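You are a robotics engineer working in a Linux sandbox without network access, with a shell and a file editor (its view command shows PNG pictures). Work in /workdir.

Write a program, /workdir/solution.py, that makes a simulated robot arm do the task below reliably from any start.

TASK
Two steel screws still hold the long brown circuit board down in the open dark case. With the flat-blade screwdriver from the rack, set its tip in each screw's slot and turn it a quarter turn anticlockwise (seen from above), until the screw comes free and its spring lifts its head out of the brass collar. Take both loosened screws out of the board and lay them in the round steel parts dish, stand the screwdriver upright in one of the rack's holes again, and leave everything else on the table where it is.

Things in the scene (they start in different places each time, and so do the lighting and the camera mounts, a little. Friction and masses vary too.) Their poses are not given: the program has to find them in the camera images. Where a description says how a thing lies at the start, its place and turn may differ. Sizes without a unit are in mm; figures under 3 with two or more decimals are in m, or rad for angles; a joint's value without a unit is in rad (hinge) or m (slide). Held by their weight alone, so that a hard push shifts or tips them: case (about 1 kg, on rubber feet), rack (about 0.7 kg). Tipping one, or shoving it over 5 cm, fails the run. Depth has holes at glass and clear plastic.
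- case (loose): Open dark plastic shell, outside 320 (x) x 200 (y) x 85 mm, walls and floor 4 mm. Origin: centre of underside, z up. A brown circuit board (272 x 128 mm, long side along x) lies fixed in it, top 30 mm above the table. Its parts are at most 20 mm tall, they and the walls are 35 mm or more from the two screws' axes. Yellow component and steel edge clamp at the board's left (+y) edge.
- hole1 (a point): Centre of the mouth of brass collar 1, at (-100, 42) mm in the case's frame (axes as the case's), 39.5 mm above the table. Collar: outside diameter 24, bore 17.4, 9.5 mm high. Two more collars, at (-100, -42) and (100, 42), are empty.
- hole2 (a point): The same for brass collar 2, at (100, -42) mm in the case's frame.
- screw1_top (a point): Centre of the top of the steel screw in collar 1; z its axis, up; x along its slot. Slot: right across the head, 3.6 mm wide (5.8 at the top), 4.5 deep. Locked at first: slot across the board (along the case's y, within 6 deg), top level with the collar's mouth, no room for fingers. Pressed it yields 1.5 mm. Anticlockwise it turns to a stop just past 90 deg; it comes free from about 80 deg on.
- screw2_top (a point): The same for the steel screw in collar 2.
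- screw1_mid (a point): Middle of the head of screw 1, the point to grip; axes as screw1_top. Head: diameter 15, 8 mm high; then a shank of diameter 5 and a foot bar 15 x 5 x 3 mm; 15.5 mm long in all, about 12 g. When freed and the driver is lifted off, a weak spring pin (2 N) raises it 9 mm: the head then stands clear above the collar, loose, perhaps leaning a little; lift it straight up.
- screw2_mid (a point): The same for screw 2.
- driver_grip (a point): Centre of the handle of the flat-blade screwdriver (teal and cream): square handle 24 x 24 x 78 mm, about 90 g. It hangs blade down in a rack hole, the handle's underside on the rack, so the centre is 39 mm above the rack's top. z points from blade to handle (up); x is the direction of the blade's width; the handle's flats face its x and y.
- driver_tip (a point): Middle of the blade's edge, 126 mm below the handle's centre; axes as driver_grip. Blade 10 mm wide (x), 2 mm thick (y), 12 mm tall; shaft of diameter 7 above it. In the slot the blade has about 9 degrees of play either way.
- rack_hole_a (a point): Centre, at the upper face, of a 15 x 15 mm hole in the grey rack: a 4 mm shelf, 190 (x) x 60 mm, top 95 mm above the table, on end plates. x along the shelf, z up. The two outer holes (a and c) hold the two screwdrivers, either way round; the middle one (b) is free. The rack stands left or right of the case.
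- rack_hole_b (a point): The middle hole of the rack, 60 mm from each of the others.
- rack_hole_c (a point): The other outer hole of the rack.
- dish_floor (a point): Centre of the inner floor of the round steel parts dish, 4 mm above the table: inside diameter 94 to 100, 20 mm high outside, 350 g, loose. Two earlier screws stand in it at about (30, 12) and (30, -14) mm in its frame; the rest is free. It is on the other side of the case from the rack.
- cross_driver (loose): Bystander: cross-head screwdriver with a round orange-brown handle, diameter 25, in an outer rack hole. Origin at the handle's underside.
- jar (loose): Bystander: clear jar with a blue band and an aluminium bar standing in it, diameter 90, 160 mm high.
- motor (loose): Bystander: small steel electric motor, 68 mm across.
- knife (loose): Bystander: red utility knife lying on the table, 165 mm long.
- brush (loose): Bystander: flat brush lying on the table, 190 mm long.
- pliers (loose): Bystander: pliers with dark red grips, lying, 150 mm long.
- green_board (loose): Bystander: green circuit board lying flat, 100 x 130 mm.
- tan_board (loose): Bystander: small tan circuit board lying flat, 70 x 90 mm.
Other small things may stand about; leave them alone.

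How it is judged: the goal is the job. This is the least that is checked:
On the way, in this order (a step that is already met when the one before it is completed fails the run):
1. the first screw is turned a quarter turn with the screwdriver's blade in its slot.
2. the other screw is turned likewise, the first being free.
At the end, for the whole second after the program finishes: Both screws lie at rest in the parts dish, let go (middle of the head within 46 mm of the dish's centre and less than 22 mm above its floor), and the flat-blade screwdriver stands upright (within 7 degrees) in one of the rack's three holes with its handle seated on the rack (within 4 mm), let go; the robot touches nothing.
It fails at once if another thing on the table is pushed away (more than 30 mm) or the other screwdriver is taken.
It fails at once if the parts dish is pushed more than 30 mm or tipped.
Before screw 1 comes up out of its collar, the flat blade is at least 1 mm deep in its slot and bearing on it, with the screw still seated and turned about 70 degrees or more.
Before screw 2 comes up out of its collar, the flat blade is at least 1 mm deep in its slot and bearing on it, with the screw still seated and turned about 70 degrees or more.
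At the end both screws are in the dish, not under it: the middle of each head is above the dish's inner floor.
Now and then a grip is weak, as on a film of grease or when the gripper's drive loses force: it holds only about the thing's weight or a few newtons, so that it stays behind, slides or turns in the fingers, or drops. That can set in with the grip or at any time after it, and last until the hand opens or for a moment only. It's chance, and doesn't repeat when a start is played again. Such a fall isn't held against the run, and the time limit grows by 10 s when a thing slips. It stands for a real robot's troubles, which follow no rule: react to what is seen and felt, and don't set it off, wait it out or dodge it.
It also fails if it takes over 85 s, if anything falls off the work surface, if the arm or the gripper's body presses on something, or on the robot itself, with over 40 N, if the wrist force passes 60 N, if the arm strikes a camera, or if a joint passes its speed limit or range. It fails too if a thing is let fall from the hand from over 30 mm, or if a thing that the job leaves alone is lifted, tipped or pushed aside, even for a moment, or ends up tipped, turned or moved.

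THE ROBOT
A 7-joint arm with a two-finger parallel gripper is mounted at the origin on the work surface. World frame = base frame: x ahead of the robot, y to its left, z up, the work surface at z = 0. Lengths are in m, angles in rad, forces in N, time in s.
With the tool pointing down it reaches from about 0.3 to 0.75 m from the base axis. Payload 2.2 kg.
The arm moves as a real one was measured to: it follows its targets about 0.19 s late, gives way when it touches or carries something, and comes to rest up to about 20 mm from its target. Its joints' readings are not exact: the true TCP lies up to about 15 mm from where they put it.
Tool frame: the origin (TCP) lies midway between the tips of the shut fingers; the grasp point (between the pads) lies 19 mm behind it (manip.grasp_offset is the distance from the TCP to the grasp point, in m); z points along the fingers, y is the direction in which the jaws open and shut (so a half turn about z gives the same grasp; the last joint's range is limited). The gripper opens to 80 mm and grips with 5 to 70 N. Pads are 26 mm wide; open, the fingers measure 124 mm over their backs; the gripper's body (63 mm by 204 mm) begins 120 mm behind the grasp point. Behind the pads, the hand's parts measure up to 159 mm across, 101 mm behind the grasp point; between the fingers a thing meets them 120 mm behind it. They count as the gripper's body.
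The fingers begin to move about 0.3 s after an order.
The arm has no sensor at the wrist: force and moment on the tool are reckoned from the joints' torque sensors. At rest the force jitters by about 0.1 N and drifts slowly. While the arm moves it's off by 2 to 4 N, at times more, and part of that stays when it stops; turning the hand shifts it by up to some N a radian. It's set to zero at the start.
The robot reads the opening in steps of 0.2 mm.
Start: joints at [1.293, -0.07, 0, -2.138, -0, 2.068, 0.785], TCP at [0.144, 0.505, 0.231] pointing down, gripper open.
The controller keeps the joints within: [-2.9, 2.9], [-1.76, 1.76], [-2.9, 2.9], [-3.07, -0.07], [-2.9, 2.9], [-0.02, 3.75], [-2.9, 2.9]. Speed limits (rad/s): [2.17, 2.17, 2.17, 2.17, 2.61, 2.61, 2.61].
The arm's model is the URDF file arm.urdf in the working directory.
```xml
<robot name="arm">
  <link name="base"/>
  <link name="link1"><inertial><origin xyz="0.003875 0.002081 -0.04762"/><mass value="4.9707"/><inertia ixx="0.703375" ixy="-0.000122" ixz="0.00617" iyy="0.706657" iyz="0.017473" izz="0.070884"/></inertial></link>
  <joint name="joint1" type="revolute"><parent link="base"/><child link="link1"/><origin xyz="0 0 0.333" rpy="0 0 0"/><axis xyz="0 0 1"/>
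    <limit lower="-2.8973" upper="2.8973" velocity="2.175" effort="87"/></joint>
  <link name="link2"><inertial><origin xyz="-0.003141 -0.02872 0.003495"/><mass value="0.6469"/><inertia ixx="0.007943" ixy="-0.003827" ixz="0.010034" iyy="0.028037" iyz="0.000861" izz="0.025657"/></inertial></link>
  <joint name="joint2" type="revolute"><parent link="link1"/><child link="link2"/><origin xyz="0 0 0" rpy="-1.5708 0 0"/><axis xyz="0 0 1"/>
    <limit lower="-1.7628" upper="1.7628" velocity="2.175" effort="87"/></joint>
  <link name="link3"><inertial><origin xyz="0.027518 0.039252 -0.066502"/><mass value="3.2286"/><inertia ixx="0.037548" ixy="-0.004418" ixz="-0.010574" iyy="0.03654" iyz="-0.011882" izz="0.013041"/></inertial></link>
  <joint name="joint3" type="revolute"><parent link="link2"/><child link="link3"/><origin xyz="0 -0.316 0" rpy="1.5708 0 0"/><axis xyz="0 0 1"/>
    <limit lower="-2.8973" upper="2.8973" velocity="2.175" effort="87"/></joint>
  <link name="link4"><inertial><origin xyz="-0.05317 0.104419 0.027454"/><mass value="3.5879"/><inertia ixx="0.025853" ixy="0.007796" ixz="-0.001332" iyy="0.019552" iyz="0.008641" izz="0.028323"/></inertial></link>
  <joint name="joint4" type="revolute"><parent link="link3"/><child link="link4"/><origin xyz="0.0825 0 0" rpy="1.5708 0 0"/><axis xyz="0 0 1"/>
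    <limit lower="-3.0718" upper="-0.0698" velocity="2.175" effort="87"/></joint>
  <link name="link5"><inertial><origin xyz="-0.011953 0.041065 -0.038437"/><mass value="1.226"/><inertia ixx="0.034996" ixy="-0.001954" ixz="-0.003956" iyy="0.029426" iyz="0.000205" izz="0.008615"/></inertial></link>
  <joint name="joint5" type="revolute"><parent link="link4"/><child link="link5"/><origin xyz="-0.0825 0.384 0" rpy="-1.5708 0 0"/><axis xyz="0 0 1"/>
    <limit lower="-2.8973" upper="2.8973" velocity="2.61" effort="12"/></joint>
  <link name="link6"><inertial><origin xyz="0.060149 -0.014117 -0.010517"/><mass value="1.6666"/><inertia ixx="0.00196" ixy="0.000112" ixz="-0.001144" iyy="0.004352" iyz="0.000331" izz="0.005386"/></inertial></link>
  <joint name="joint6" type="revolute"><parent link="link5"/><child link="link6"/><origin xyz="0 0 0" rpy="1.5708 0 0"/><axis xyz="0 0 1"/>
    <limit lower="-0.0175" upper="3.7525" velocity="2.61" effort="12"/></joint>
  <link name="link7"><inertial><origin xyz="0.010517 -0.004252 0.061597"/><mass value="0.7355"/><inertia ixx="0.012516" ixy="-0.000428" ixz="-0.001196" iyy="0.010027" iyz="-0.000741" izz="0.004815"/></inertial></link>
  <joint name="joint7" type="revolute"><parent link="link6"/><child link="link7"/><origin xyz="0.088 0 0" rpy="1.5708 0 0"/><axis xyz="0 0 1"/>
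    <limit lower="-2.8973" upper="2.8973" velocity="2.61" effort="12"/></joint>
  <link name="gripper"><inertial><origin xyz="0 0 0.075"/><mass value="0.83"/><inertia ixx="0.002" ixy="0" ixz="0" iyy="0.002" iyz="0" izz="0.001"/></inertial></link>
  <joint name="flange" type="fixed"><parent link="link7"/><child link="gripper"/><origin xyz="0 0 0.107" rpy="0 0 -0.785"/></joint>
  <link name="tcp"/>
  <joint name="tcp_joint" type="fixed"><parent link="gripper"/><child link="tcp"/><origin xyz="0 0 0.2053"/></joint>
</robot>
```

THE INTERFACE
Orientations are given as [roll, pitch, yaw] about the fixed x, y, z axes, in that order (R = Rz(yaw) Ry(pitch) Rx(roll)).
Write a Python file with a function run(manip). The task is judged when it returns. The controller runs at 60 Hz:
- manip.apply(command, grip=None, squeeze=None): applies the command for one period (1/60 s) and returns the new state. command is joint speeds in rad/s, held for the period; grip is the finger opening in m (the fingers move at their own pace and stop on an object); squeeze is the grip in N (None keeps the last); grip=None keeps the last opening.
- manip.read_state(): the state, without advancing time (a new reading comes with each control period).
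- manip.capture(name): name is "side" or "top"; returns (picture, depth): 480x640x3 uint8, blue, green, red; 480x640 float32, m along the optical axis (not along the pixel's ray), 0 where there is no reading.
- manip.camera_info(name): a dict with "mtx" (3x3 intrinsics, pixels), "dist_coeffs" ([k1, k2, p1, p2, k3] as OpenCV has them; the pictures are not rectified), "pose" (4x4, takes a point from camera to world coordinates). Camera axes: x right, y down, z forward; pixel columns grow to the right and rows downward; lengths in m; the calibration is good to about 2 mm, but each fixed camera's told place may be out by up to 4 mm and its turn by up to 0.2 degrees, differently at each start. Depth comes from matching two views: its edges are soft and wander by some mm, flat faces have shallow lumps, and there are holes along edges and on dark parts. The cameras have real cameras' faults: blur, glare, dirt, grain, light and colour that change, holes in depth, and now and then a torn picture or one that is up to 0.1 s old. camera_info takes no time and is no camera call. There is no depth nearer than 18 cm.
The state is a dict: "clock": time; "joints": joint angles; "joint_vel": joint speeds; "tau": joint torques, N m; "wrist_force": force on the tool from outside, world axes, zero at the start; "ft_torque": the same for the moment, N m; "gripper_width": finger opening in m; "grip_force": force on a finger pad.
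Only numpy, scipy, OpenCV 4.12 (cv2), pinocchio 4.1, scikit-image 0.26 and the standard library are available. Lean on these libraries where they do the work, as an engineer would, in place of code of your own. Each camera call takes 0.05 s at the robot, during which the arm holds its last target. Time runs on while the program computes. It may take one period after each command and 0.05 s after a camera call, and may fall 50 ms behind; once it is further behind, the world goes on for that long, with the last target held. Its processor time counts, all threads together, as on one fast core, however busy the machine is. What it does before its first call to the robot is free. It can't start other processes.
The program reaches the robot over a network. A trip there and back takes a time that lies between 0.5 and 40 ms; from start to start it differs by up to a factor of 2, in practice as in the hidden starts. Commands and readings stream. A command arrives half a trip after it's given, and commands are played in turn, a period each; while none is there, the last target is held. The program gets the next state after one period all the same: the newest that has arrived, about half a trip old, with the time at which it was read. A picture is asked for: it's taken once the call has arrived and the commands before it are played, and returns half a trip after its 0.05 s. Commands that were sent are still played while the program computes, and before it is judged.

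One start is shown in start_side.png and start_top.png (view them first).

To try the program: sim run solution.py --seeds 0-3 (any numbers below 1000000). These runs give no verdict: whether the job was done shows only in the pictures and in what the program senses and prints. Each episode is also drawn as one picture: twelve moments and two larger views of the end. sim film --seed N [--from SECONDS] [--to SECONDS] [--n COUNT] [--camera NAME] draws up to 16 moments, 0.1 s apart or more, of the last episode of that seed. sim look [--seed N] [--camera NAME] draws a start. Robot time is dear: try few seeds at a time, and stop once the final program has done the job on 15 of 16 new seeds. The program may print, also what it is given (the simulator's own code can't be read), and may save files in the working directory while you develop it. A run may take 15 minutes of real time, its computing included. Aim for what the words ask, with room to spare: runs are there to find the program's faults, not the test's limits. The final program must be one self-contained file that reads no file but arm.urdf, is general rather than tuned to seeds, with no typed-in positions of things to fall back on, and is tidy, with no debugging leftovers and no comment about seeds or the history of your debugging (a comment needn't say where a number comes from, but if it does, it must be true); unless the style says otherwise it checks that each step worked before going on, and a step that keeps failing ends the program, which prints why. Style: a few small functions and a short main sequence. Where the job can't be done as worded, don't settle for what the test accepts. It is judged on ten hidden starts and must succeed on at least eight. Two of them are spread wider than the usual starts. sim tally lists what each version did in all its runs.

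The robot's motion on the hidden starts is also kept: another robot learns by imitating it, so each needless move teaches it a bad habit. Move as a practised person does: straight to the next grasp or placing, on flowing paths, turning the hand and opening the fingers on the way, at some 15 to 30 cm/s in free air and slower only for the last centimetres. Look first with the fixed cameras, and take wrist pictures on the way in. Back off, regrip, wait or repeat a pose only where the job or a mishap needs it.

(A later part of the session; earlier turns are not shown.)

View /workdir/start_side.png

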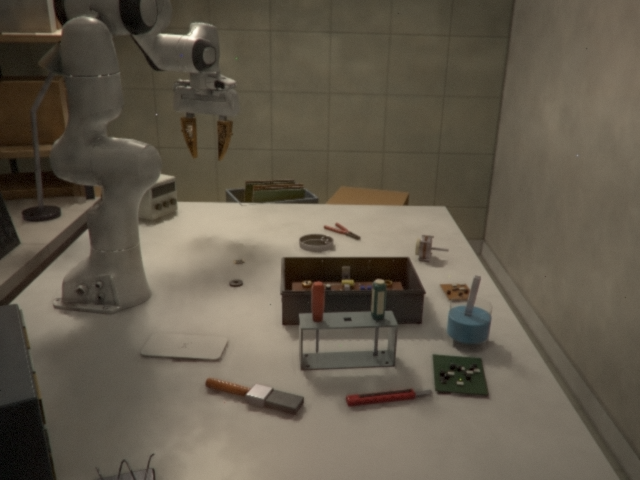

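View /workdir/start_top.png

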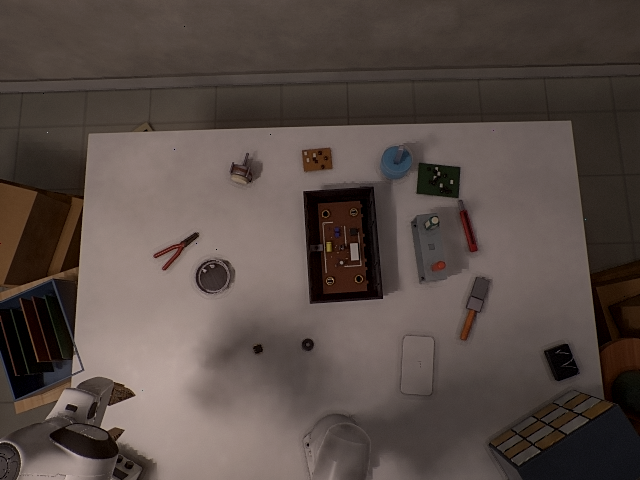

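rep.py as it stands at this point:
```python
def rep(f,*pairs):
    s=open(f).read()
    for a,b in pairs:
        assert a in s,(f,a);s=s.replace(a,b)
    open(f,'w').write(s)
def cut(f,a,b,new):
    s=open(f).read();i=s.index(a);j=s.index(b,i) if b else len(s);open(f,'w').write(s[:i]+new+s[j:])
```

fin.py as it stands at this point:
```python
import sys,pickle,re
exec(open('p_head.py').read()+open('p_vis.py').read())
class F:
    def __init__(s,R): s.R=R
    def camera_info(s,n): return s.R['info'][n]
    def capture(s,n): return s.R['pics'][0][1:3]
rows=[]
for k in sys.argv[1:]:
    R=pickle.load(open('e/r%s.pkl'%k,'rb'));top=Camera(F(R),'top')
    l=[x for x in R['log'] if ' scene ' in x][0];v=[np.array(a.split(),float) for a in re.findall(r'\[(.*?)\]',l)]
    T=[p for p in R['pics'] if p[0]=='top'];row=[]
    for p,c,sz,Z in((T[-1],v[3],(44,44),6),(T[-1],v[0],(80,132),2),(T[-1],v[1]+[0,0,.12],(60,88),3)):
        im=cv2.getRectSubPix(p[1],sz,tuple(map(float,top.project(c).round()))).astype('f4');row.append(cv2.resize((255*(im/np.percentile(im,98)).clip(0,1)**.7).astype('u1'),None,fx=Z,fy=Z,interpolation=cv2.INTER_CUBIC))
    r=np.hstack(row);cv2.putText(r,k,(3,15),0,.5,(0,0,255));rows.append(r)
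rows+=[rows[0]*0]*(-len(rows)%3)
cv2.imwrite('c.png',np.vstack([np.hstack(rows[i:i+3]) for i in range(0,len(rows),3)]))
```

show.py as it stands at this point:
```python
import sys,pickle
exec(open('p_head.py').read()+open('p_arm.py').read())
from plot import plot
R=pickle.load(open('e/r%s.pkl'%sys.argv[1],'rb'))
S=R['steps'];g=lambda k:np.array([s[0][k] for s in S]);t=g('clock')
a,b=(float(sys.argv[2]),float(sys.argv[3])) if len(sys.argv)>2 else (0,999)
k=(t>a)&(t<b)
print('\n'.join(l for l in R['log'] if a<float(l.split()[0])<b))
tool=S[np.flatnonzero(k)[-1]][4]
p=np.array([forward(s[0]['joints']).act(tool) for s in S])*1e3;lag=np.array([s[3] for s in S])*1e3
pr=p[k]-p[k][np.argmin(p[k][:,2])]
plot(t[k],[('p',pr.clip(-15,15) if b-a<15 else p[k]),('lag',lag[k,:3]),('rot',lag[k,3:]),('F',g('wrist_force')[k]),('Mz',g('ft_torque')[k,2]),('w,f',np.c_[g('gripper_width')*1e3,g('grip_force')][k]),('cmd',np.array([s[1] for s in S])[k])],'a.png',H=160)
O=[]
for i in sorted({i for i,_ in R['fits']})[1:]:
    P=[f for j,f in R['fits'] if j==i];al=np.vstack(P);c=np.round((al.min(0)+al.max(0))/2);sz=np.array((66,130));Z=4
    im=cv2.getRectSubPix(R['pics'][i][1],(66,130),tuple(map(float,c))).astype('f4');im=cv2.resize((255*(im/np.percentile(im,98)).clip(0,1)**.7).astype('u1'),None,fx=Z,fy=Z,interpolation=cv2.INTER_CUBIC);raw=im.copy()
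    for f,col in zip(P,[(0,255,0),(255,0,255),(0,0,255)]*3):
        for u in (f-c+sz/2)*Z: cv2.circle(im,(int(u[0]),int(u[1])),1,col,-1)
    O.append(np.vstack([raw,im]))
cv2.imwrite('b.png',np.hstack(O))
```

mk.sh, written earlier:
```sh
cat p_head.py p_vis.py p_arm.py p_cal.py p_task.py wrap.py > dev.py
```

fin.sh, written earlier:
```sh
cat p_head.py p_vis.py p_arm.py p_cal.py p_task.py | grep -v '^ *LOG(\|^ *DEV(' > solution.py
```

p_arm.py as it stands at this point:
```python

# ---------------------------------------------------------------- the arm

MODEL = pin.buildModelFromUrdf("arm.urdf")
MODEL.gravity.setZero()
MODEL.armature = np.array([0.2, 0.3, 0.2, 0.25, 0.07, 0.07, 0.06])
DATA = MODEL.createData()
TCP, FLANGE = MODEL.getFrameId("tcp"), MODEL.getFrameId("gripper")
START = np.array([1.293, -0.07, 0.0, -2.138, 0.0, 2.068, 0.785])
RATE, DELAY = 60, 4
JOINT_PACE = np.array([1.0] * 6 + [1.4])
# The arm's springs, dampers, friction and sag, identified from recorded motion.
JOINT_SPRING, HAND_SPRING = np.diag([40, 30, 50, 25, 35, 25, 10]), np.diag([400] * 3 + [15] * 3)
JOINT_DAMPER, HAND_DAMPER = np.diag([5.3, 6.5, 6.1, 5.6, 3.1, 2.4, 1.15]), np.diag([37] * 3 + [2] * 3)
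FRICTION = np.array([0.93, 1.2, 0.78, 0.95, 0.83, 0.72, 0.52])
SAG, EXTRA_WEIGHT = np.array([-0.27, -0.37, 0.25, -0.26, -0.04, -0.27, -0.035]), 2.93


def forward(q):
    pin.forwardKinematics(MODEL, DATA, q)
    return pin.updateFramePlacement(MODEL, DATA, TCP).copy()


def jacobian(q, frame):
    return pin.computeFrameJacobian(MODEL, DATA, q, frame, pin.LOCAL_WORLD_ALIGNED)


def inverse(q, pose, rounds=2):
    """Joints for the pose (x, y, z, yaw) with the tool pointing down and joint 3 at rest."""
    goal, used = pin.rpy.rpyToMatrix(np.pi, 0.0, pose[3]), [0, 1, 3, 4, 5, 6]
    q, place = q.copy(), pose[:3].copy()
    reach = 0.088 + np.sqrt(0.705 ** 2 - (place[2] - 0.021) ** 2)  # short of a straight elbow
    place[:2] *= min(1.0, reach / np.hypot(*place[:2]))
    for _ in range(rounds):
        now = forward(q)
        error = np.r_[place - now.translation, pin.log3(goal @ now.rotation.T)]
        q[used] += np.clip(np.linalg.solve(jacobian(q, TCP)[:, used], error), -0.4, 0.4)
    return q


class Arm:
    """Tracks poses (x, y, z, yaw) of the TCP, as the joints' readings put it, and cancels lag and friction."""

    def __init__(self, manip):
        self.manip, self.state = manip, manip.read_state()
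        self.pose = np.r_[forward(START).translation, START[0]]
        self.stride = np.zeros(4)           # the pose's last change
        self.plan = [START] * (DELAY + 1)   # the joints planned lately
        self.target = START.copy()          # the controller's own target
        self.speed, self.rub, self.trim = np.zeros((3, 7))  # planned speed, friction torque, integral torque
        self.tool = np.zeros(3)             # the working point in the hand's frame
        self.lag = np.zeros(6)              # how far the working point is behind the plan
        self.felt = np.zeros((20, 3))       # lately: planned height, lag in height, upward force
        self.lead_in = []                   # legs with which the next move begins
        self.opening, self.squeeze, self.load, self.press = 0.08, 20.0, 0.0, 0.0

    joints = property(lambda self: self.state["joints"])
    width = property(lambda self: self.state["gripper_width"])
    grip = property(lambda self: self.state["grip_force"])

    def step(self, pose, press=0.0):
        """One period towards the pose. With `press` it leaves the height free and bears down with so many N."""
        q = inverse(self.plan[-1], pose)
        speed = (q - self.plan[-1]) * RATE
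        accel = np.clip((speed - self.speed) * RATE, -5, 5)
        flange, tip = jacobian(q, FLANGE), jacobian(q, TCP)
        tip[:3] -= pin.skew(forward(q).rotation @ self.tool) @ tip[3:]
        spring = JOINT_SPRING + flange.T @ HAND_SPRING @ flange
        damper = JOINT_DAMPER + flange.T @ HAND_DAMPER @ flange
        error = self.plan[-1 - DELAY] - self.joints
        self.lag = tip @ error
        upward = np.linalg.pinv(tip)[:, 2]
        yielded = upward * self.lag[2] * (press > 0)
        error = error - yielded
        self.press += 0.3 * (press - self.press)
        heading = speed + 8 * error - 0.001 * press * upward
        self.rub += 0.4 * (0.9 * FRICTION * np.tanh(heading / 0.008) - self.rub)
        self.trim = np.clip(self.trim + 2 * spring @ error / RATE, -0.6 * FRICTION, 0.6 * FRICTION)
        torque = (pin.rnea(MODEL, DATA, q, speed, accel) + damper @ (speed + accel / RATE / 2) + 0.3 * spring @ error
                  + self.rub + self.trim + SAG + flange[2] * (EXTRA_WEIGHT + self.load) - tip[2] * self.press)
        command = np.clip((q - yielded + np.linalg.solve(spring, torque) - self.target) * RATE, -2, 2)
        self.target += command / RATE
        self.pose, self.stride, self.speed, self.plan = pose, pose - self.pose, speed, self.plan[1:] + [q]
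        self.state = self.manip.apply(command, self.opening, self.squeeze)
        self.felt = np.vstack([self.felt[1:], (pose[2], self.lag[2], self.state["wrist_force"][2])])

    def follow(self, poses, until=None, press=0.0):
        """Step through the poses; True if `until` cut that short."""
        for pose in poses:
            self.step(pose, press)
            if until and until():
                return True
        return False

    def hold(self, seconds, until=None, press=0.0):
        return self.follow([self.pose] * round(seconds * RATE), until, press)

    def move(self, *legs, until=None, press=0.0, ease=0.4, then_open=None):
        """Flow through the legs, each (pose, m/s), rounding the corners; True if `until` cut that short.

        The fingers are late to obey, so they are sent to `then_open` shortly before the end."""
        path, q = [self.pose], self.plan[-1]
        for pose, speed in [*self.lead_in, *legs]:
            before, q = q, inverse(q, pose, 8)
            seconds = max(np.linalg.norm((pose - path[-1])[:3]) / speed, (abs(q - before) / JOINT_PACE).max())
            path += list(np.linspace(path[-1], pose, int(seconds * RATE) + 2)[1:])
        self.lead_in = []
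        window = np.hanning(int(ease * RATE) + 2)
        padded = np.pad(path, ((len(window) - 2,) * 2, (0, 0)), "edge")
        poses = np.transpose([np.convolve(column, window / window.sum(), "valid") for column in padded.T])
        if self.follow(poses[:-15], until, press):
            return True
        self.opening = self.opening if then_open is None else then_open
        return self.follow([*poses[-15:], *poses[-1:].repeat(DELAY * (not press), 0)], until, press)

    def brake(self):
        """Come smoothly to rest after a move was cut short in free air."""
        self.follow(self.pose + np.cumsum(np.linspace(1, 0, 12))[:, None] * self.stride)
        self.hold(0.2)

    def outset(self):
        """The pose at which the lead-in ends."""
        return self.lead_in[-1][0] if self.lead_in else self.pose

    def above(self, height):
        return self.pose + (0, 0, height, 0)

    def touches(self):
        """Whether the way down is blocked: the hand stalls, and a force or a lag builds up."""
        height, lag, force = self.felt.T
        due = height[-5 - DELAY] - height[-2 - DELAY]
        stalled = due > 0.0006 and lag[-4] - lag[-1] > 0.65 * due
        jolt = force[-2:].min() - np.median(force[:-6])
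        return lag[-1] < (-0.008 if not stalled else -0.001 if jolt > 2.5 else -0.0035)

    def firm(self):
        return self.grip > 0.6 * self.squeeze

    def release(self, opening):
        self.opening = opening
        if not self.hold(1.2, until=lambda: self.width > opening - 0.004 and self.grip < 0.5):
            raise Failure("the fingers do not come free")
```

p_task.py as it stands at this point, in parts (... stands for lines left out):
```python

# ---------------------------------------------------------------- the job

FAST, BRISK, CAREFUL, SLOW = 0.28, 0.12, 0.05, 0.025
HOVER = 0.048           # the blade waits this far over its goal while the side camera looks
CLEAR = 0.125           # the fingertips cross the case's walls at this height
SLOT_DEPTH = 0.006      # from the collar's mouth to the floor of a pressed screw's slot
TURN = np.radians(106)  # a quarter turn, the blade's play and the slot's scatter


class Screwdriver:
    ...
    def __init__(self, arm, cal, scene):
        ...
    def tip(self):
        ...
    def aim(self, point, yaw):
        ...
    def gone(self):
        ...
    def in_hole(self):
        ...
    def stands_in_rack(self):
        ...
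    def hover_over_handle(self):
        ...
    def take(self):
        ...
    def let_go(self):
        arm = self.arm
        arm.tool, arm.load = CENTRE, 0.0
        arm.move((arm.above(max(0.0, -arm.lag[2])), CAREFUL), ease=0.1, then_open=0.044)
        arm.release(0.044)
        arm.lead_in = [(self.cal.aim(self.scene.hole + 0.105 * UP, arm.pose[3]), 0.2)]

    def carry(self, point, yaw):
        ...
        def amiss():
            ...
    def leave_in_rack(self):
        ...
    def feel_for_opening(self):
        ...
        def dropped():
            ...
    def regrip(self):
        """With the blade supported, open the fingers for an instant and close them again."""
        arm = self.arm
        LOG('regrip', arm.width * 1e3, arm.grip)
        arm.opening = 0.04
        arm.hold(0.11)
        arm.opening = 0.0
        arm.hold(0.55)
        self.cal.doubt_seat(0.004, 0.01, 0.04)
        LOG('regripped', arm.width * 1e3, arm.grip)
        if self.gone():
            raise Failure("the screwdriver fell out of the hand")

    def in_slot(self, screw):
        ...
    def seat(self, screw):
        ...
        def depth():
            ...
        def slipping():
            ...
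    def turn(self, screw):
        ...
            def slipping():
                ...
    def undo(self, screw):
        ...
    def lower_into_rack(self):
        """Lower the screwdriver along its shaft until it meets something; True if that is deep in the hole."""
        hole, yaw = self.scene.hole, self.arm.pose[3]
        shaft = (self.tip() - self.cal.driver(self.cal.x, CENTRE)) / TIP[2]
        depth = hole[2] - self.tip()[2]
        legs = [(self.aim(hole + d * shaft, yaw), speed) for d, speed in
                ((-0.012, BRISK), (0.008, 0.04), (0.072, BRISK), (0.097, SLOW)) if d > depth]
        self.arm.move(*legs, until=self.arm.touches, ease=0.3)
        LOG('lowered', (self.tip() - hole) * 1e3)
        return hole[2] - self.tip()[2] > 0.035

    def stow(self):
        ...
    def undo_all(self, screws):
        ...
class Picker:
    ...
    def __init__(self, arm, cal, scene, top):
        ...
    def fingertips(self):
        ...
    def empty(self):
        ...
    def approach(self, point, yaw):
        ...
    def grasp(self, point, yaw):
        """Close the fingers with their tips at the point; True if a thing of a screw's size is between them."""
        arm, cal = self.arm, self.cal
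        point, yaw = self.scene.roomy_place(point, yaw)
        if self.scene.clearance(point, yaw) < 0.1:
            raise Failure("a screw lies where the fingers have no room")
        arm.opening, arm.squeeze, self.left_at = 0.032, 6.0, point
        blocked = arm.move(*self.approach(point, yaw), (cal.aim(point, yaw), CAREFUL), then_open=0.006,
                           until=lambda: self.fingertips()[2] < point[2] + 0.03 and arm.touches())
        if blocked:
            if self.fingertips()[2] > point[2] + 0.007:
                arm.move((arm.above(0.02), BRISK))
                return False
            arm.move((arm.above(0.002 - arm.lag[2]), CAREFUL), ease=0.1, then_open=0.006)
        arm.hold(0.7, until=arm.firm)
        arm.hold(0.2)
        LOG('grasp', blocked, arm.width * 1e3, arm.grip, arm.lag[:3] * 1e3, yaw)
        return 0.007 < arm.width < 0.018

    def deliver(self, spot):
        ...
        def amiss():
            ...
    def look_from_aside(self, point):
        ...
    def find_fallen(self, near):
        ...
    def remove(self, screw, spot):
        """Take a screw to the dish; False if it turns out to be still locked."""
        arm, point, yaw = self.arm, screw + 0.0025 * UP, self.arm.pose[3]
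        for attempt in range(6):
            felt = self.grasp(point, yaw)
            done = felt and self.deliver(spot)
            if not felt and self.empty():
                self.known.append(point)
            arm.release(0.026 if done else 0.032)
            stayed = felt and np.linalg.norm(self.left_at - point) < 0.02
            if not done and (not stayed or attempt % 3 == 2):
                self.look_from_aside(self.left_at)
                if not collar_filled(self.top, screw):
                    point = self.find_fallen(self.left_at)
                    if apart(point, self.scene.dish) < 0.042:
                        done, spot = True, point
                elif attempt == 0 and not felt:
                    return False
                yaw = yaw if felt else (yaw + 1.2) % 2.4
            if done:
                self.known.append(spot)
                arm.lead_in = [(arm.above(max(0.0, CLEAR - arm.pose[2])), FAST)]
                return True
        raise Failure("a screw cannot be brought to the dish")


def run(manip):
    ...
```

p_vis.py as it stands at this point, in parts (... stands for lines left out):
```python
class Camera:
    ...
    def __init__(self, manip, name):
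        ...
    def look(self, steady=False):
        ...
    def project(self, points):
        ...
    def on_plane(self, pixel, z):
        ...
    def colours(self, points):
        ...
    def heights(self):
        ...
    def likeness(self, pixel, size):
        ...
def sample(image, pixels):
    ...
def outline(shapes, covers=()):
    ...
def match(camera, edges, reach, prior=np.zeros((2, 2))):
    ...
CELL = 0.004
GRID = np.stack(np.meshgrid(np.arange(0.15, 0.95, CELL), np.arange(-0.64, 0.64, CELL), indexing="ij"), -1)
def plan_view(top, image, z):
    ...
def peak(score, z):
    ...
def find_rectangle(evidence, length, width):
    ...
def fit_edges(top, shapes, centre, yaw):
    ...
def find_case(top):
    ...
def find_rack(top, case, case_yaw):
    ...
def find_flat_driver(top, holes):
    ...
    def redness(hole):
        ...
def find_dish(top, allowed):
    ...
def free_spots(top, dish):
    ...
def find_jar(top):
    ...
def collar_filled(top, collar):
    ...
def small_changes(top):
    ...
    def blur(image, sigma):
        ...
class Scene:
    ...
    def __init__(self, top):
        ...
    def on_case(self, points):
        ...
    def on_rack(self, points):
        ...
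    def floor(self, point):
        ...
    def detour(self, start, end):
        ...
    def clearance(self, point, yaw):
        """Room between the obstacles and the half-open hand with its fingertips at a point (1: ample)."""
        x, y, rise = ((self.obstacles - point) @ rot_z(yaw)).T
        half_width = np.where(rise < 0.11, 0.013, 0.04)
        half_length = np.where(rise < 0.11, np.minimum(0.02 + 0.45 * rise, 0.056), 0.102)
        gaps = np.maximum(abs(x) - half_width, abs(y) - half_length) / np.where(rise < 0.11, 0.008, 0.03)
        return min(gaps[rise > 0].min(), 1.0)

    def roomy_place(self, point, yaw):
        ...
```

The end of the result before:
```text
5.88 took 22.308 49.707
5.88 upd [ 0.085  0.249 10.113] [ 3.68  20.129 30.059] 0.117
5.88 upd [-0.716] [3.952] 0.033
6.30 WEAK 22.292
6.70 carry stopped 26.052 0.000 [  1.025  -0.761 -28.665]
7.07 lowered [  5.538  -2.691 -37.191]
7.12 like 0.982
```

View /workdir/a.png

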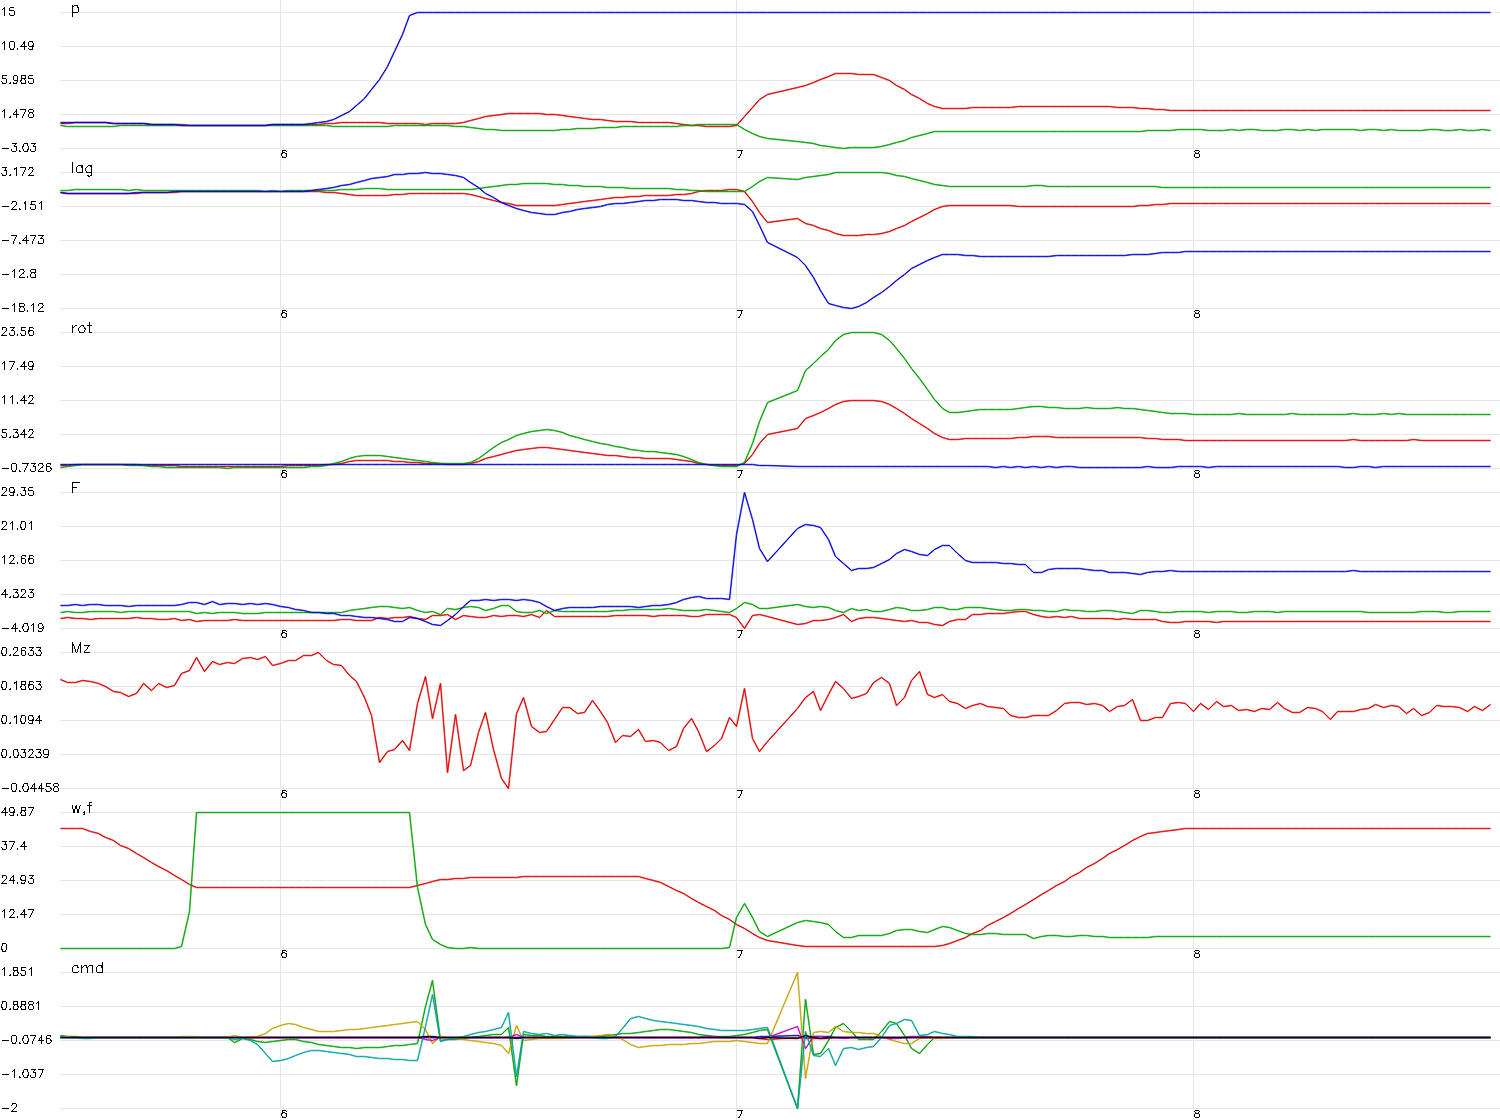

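```bash
cd /workdir; python - <<'E'
from rep import *
rep('p_arm.py',("-5, 5)","-10, 10)"),("[1.0] * 6 + [1.4]","[1.0, 0.85, 1.0, 0.85, 1.0, 0.85, 1.4]"),
("    def outset(self):",'''    def ease_off(self, rise=0.0):
        """Stop pushing on what the hand has met: plan for the height it really has, plus `rise`."""
        height = forward(self.joints).translation[2] + rise
        self.move((self.above(height - self.pose[2]), BRISK), ease=0.05)

    def outset(self):'''),("RATE, DELAY = 60, 4\n","RATE, DELAY = 60, 4\nFAST, BRISK, CAREFUL, SLOW = 0.28, 0.12, 0.05, 0.025\n"))
rep('p_task.py',("FAST, BRISK, CAREFUL, SLOW = 0.28, 0.12, 0.05, 0.025\n",""),
("HOVER = ","AJAR = 0.036            # an opening that lets go of the handle and goes round a screw's head\nHOVER = "),
("""        arm.tool, arm.load = CENTRE, 0.0
        arm.move((arm.above(max(0.0, -arm.lag[2])), CAREFUL), ease=0.1, then_open=0.044)
        arm.release(0.044)
""","""        arm.tool, arm.load, arm.opening = CENTRE, 0.0, AJAR
        arm.ease_off(0.01 if self.gone() else 0.0)
        arm.release(AJAR)
"""),
("until=self.arm.touches, ease=0.3)\n        LOG('lowered'","until=lambda: self.arm.touches() or self.gone(), ease=0.3)\n        LOG('lowered'"),
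("""        arm.opening = 0.04
        arm.hold(0.11)
""","""        arm.ease_off(-0.002)
        arm.opening = 0.04
        arm.hold(0.11)
"""),
("            arm.move((arm.above(0.002 - arm.lag[2]), CAREFUL), ease=0.1, then_open=0.006)\n","            arm.opening = 0.006\n            arm.ease_off(0.002)\n"),
("arm.opening, arm.squeeze, self.left_at = 0.032,","arm.opening, arm.squeeze, self.left_at = AJAR,"),("0.026 if done else 0.032","0.026 if done else AJAR"),
("                arm.move((arm.above(0.02), BRISK))\n","                arm.ease_off(0.012)\n"))
rep('p_vis.py',("np.minimum(0.02 + 0.45 * rise, 0.056)","np.minimum(0.02 + 0.48 * rise, 0.057)"))
E
sh mk.sh; sh fin.sh; cat dev.py inj2.py > dev2.py; sim run dev2.py --seeds 12,15 > out.txt;  grep -v drawn out.txt; python fin.py $(grep KEY out.txt | awk '{print $2}')
```

View /workdir/c.png

```text
seed 12: ran (26.29 s, 0.33 s of it while the program computed)
  peaks (forces smoothed over 0.04 s; joint_speed as a share of its limit): {'wrist_N': 10.98, 'joint_speed': 0.55}
  printed:
    Stopped: test over
    KEY 3687505
    3.69 took 22.620 48.801
    7.64 pressed True False [ 1.078  0.2   -6.753]
    8.16 turn slipped 77.513 25.645
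    8.16 regrip 23.244 25.645
    8.16 WEAK 25.645
    8.96 regripped 21.840 49.970
    10.26 turned 105.853 [-1.243 -0.828 -8.25 ]
    14.04 pressed True False [ 0.637 -0.043 -5.965]
    15.68 turned 105.900 [-2.286 -1.184 -6.292]
    20.69 lowered [ -0.417  -1.939 -86.241]
seed 15: ran (34.94 s, 0.4 s of it while the program computed)
  peaks (forces smoothed over 0.04 s; joint_speed as a share of its limit): {'wrist_N': 16.52, 'joint_speed': 0.55}
  printed:
    Stopped: test over
    KEY 3879731
    5.87 took 22.308 49.595
    6.30 WEAK 22.335
    6.70 carry stopped 26.052 0.000 [  0.946  -0.717 -23.773]
    6.95 lowered [ -0.349  -0.111 -28.393]
    7.00 like 0.972
    7.67 slip the screwdriver keeps slipping out of the grip
    9.03 took 21.840 50.000
    11.48 WEAK 26.251
    13.88 pressed True True [ 1.879  0.781 -5.956]
    13.88 regrip 22.932 18.751
    14.69 regripped 21.372 49.982
    16.99 pressed True False [ 1.756  0.412 -4.81 ]
    18.62 turned 105.931 [-0.129 -0.285 -6.138]
    22.41 pressed True False [ 0.772 -0.186 -5.065]
    24.04 turned 105.927 [-0.823 -0.793 -5.735]
    28.91 lowered [  1.102  -4.871 -85.944]
2 run
```

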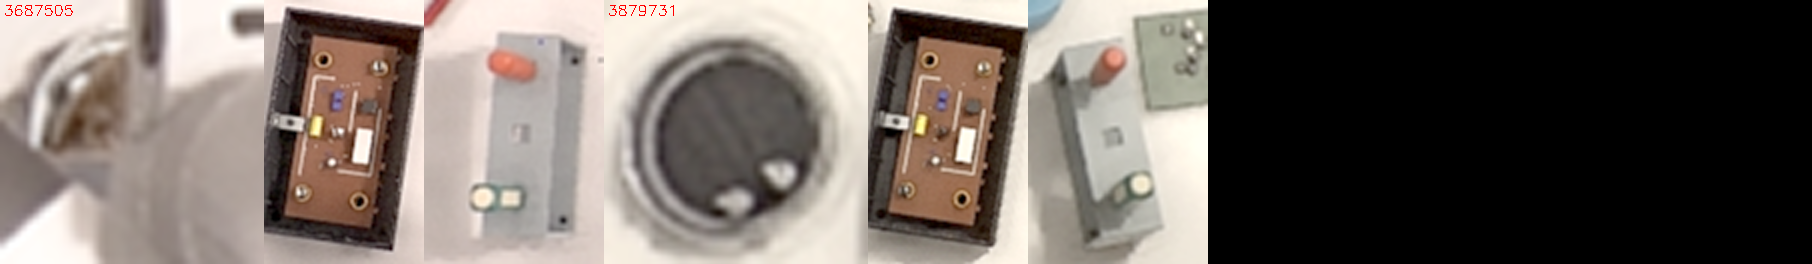

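```bash
cd /workdir; grep -c "LOG\|DEV" solution.py; sim run solution.py --seeds 100-107 | sed 's/(forces.*limit)//' | grep -v "printed"
```

```text
0
seed 100: ran (37.63 s, 0.37 s of it while the program computed)
  peaks : {'wrist_N': 6.99, 'joint_speed': 0.57}
    Both screws are in the dish and the screwdriver is back in the rack.
seed 101: ran (38.55 s, 0.36 s of it while the program computed)
  peaks : {'wrist_N': 10.57, 'joint_speed': 0.54}
    Both screws are in the dish and the screwdriver is back in the rack.
seed 102: ran (45.39 s, 0.35 s of it while the program computed)
  peaks : {'wrist_N': 8.39, 'joint_speed': 0.56}
    Stopped: the screwdriver does not go back into the rack
seed 103: ran (45.37 s, 0.34 s of it while the program computed)
  peaks : {'wrist_N': 10.57, 'joint_speed': 0.54}
    Stopped: the screwdriver does not go back into the rack
seed 104: ran (42.49 s, 0.35 s of it while the program computed)
  peaks : {'wrist_N': 9.1, 'joint_speed': 0.54}
    Stopped: the screwdriver does not go back into the rack
seed 105: ran (40.73 s, 0.35 s of it while the program computed)
  peaks : {'wrist_N': 11.56, 'joint_speed': 0.55}
    Both screws are in the dish and the screwdriver is back in the rack.
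seed 106: ran (36.28 s, 0.33 s of it while the program computed)
  peaks : {'wrist_N': 11.8, 'joint_speed': 0.54}
    Both screws are in the dish and the screwdriver is back in the rack.
seed 107: ran (39.34 s, 0.33 s of it while the program computed)
  peaks : {'wrist_N': 6.6, 'joint_speed': 0.55}
    Both screws are in the dish and the screwdriver is back in the rack.
seed 100 drawn, picture: /workdir/pics/film_67_100.png
seed 101 drawn, picture: /workdir/pics/film_67_101.png
seed 102 drawn, picture: /workdir/pics/film_67_102.png
seed 103 drawn, picture: /workdir/pics/film_67_103.png
seed 104 drawn, picture: /workdir/pics/film_67_104.png
seed 105 drawn, picture: /workdir/pics/film_67_105.png
seed 106 drawn, picture: /workdir/pics/film_67_106.png
seed 107 drawn, picture: /workdir/pics/film_67_107.png
8 run
```

```bash
cd /workdir; sim run dev.py --seeds 102,104 > out.txt;  grep -v drawn out.txt; python show.py $(grep KEY out.txt | awk '{print $2}' | head -1) 17 28
```

View /workdir/a.png

```text
seed 102: ran (44.3 s, 0.41 s of it while the program computed)
  peaks (forces smoothed over 0.04 s; joint_speed as a share of its limit): {'wrist_N': 11.49, 'joint_speed': 0.56}
  printed:
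    Stopped: the screwdriver does not go back into the rack
    KEY 3891117
    5.58 took 21.840 49.993
    10.43 pressed True False [ 0.245  0.25  -6.158]
    12.06 turned 105.947 [-1.225 -0.785 -6.299]
    15.89 pressed True False [ 0.38  -0.313 -5.964]
    17.52 turned 105.910 [-3.228 -1.139 -6.156]
    20.69 lowered [ 0.751  0.12  -0.324]
    24.69 felt False 240 [ 7.943 23.251  0.793]
    27.44 lowered [ 0.548  0.037 -0.498]
    31.44 felt False 240 [ 7.5   23.534  0.625]
    33.19 lowered [ 0.589 -0.159 -0.373]
    37.19 felt False 240 [ 7.567 23.568  0.616]
    38.94 lowered [ 0.543 -0.296 -0.34 ]
    42.94 felt False 240 [ 7.573 23.561  0.618]
seed 104: ran (42.02 s, 0.39 s of it while the program computed)
  peaks (forces smoothed over 0.04 s; joint_speed as a share of its limit): {'wrist_N': 8.98, 'joint_speed': 0.54}
  printed:
    Stopped: the screwdriver does not go back into the rack
    KEY 3598895
    4.34 took 21.840 49.955
    8.51 pressed True False [ 1.729  0.255 -7.499]
    10.14 turned 105.905 [ 0.524  0.031 -7.215]
    13.96 pressed True False [ 0.973 -0.033 -5.075]
    15.59 turned 105.894 [ 0.271 -1.361 -5.575]
    18.94 lowered [ 0.751  0.25  -0.068]
    22.94 felt False 240 [ 9.372 23.264  0.424]
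    25.62 lowered [0.631 0.604 3.888]
    29.62 felt False 240 [ 9.161 22.69   0.997]
    31.18 lowered [0.143 0.461 5.95 ]
    35.17 felt False 240 [ 9.18  22.681  0.889]
    36.66 lowered [0.119 0.306 7.202]
    40.66 felt False 240 [ 9.168 22.688  0.812]
2 run
17.52 turned 105.910 [-3.228 -1.139 -6.156]
17.52 upd [ 0.471 -3.39   0.156] [1.571 3.612 0.998] 1.009
19.77 see [0.375 0.5  ] 6.335
19.77 upd [0.375 0.5  ] [0.454 0.749] 1.069
19.77 see [ 0.75 -0.75] 7.854
19.77 upd [ 0.75 -0.75] [0.477 5.022] 2.498
19.77 see [0.625 1.   ] 6.652
19.77 upd [0.625 1.   ] [0.576 5.021] 1.215
19.77 x [  5.471   8.243   5.245  -2.972   4.112   3.804  -0.569   4.786   2.433  -0.395  -3.224  -3.112  -4.185  -1.567   2.574   2.097  -8.47    0.018 -12.954  -8.949]
20.69 lowered [ 0.751  0.12  -0.324]
24.69 felt False 240 [ 7.943 23.251  0.793]
26.51 see [-0.25 -1.25] 7.318
26.51 upd [-0.25 -1.25] [0.4   1.254] 1.365
26.51 see [ 0.75  -1.375] 9.549
26.51 upd [ 0.75  -1.375] [1.534 6.837] 0.277
26.51 see [-0.25   2.125] 7.146
26.51 upd [-0.25   2.125] [1.627 5.961] 0.148
26.51 x [  5.334   7.972   5.184  -2.814   4.323   3.634  -0.603   4.715   2.475  -0.382  -3.312  -3.036  -4.063  -1.666   2.441   2.088  -7.063   0.021 -12.651 -14.877]
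27.44 lowered [ 0.548  0.037 -0.498]
```

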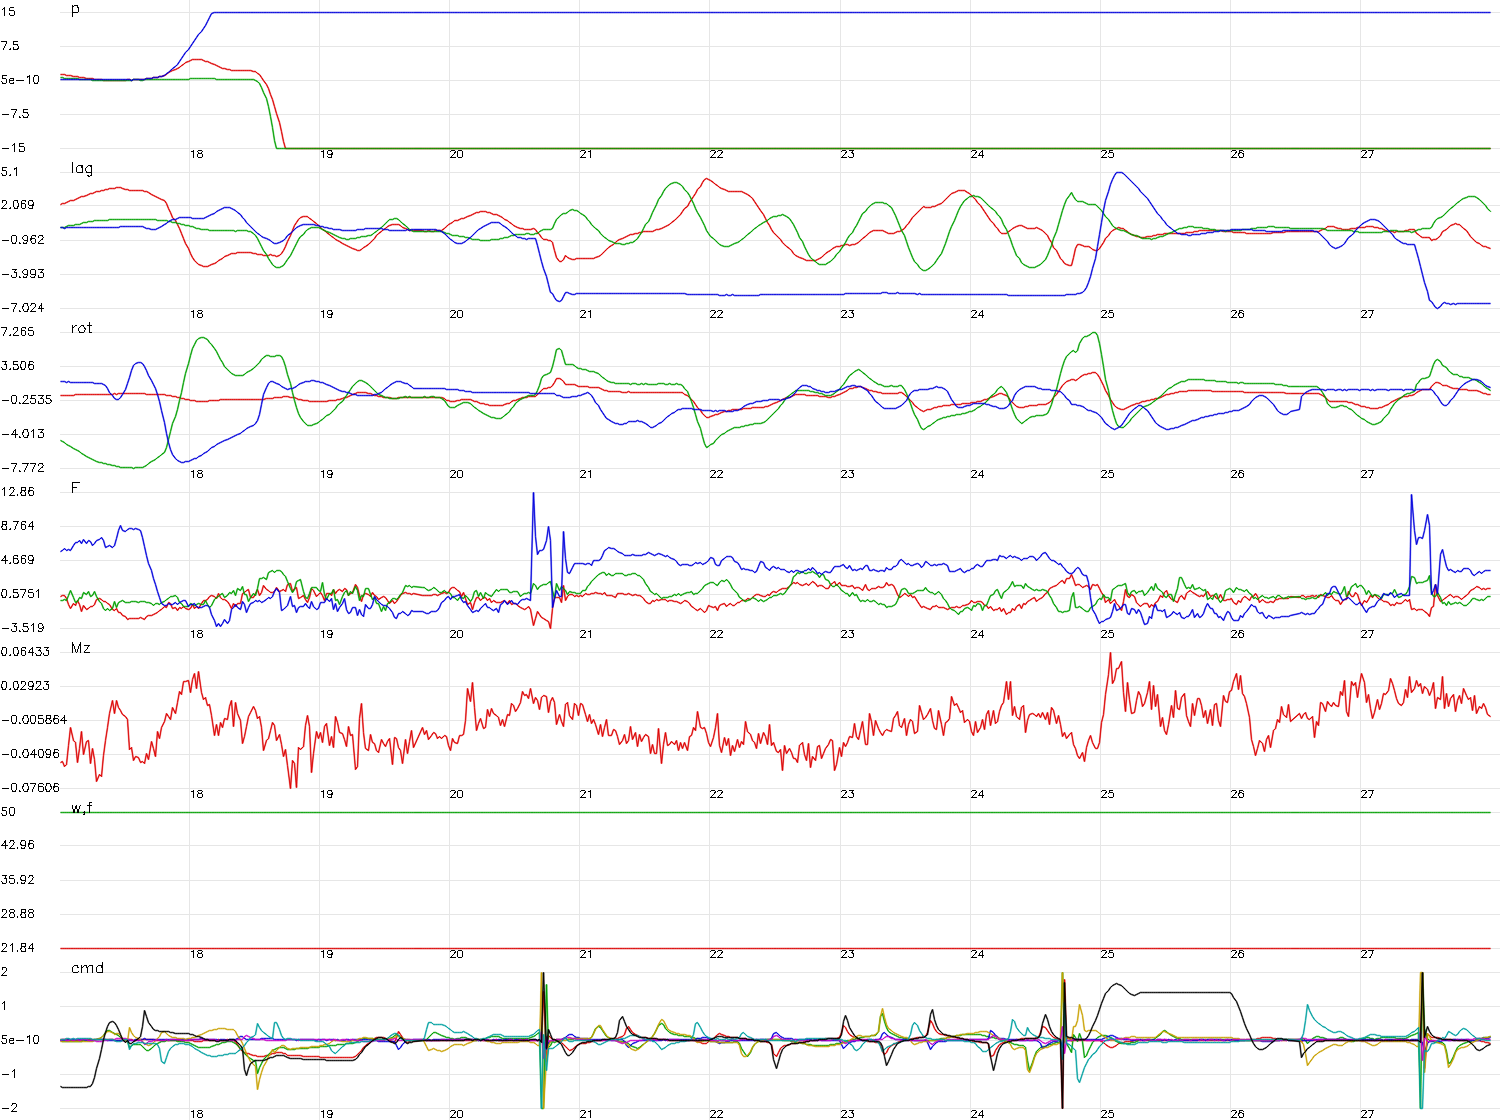

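```bash
cd /workdir; python show.py 3891117 0 11; python - <<'E'
import pickle,cv2,numpy as np,re
exec(open('p_head.py').read()+open('p_vis.py').read())
def LOG(*a): pass
class F:
    def __init__(s,R): s.R=R
    def camera_info(s,n): return s.R['info'][n]
    def capture(s,n): return s.R['pics'][4][1:3]
rows=[]
for k in('3891117','3598895'):
    R=pickle.load(open('e/r%s.pkl'%k,'rb'));l=[x for x in R['log'] if ' scene ' in x][0];v=[np.array(a.split(),float) for a in re.findall(r'\[(.*?)\]',l)];row=[]
    for i in(0,4,6,7,9):
        p=R['pics'][i];cam=Camera(F(R),p[0]);c=cam.project(v[1]+[0,0,.095]).round()
        im=cv2.getRectSubPix(p[1],(110,130),tuple(c)).astype('f4');im=cv2.resize((255*(im/np.percentile(im,98)).clip(0,1)**.7).astype('u1'),None,fx=3.3,fy=3.3,interpolation=cv2.INTER_CUBIC)
        for q in np.vstack([border(.19,.06,.095)[::3]@rot_z(float(l.split(']')[2].split()[0])).T+v[1],v[2]]): cv2.circle(im,tuple(((cam.project(q)-c+[55,65])*3.3).astype(int)),1,(0,255,0),-1)
        row.append(im)
    rows.append(np.hstack(row))
cv2.imwrite('c.png',np.vstack(rows))
E
```

View /workdir/c.png

View /workdir/a.png

```text
0.48 strength 8.687
0.60 strength 7.330
0.60 scene [0.513 0.085 0.   ] -0.078 [ 0.442 -0.207 -0.   ] 0.197 [ 0.5   -0.196  0.095] [0.606 0.312 0.004]
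0.65 see [-3.125  3.25 ] 9.305
0.65 upd [-3.125  3.25 ] [1.71  1.748] 6.795
0.65 see [-0.625 -0.25 ] 7.519
0.65 upd [-0.625 -0.25 ] [0.635 0.983] 1.036
0.65 see [0.125 0.875] 4.801
0.65 upd [0.125 0.875] [1.656 1.55 ] 0.329
4.17 see [3.625 1.125] 7.977
4.17 upd [3.625 1.125] [1.768 1.158] 7.009
5.58 took 21.840 49.993
5.58 upd [ 0.117  0.459 10.066] [ 4.352 19.969 30.051] 0.126
5.58 upd [-0.283] [3.946] 0.005
8.79 see [-0.375 -0.625] 6.089
8.79 upd [-0.375 -0.625] [0.463 1.266] 0.949
8.79 see [-3.375 -1.375] 8.811
8.79 upd [-3.375 -1.375] [1.561 5.04 ] 4.687
8.79 see [-0.375 -1.125] 9.005
8.79 upd [-0.375 -1.125] [0.725 5.027] 0.314
8.79 x [  5.224   7.599   5.08   -2.147   2.213   0.372   0.021   4.775   2.087  -0.368  -3.582  -2.556  -4.18   -1.721   2.534   1.993  -7.805  -0.002 -12.417  -8.023]
10.43 pressed True False [ 0.245  0.25  -6.158]
10.43 upd [-0.225 -0.268  0.158] [1.851 3.984 1.082] 0.040
```

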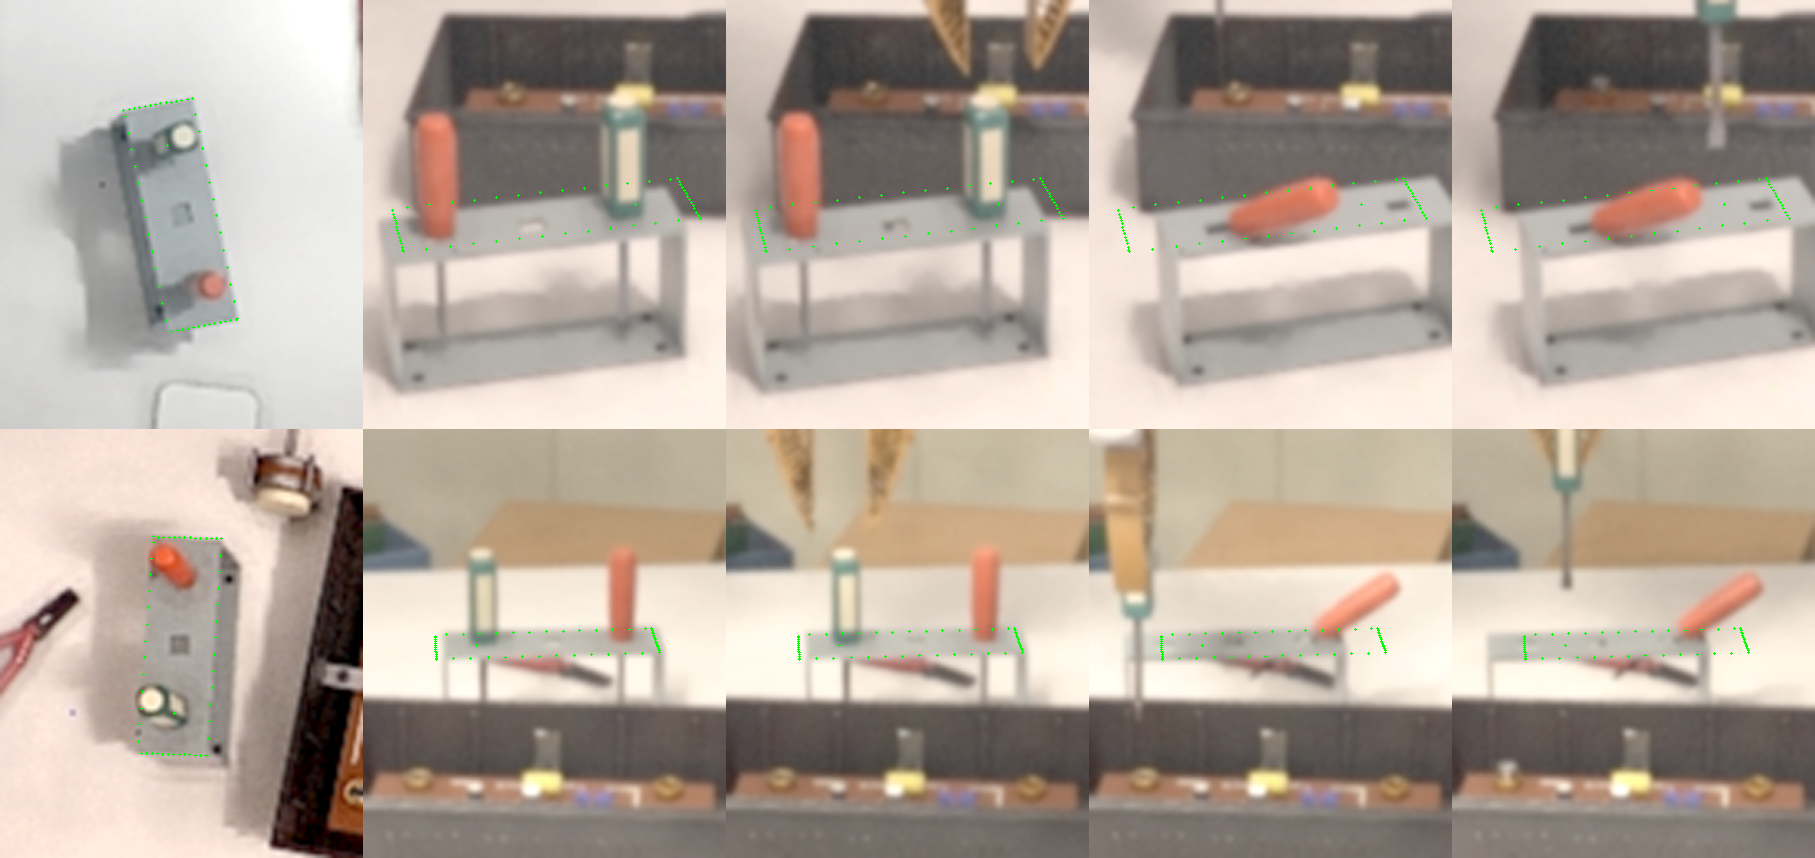

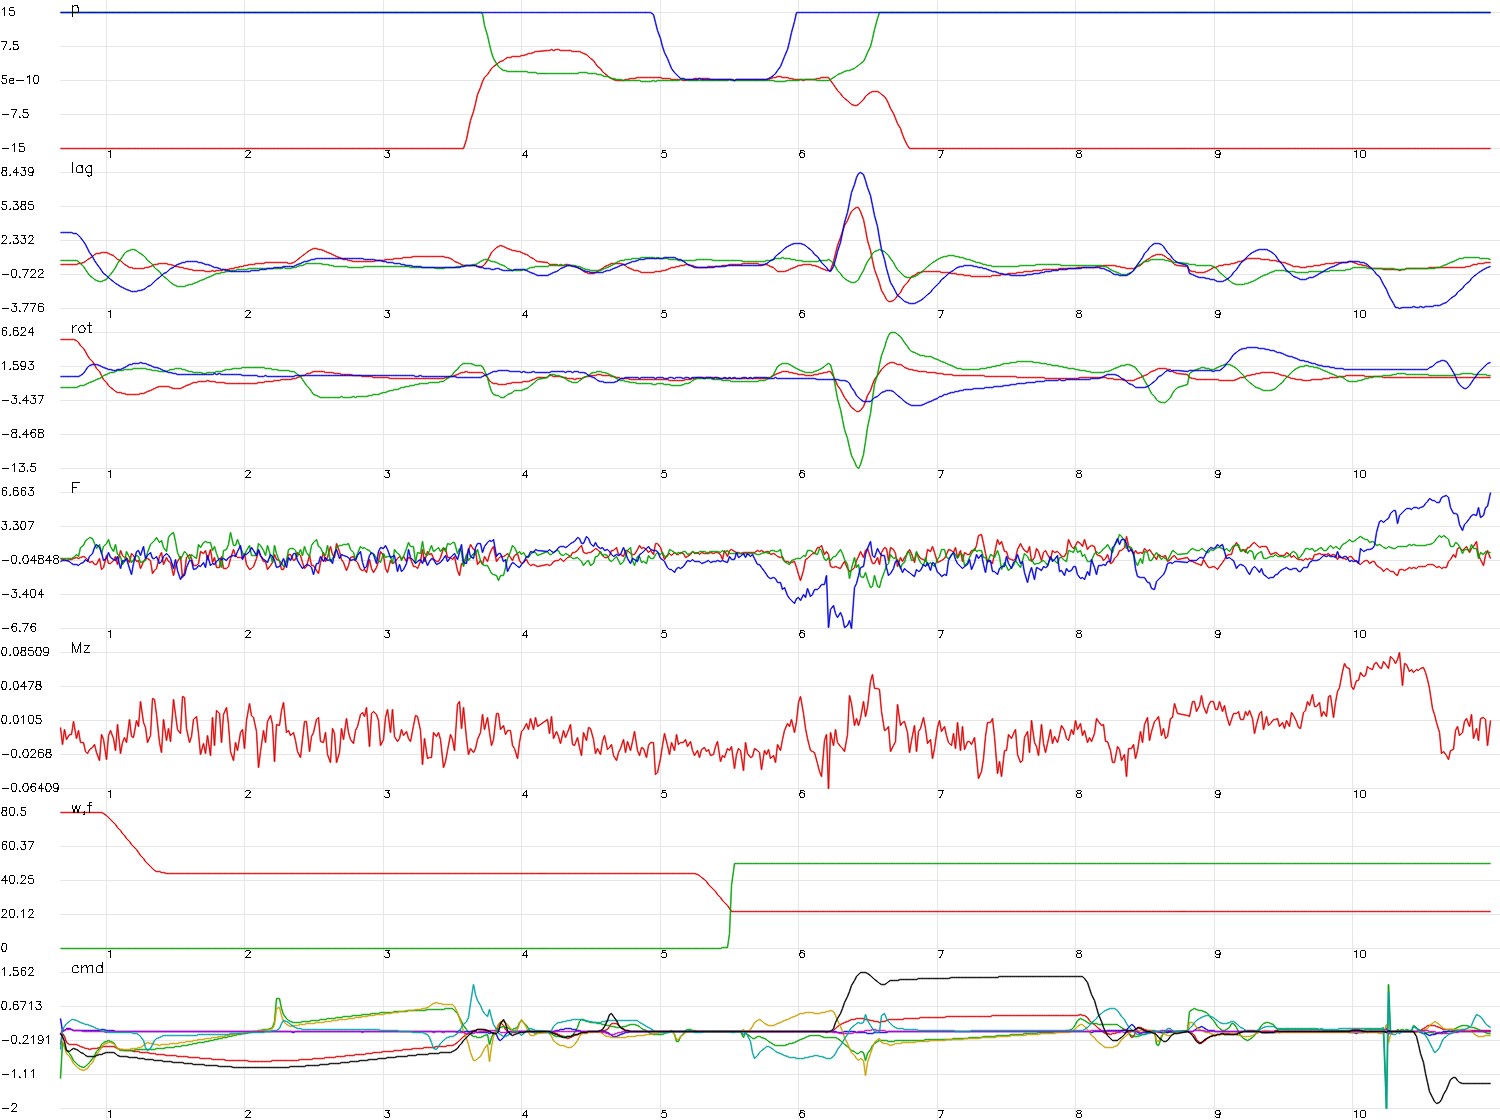

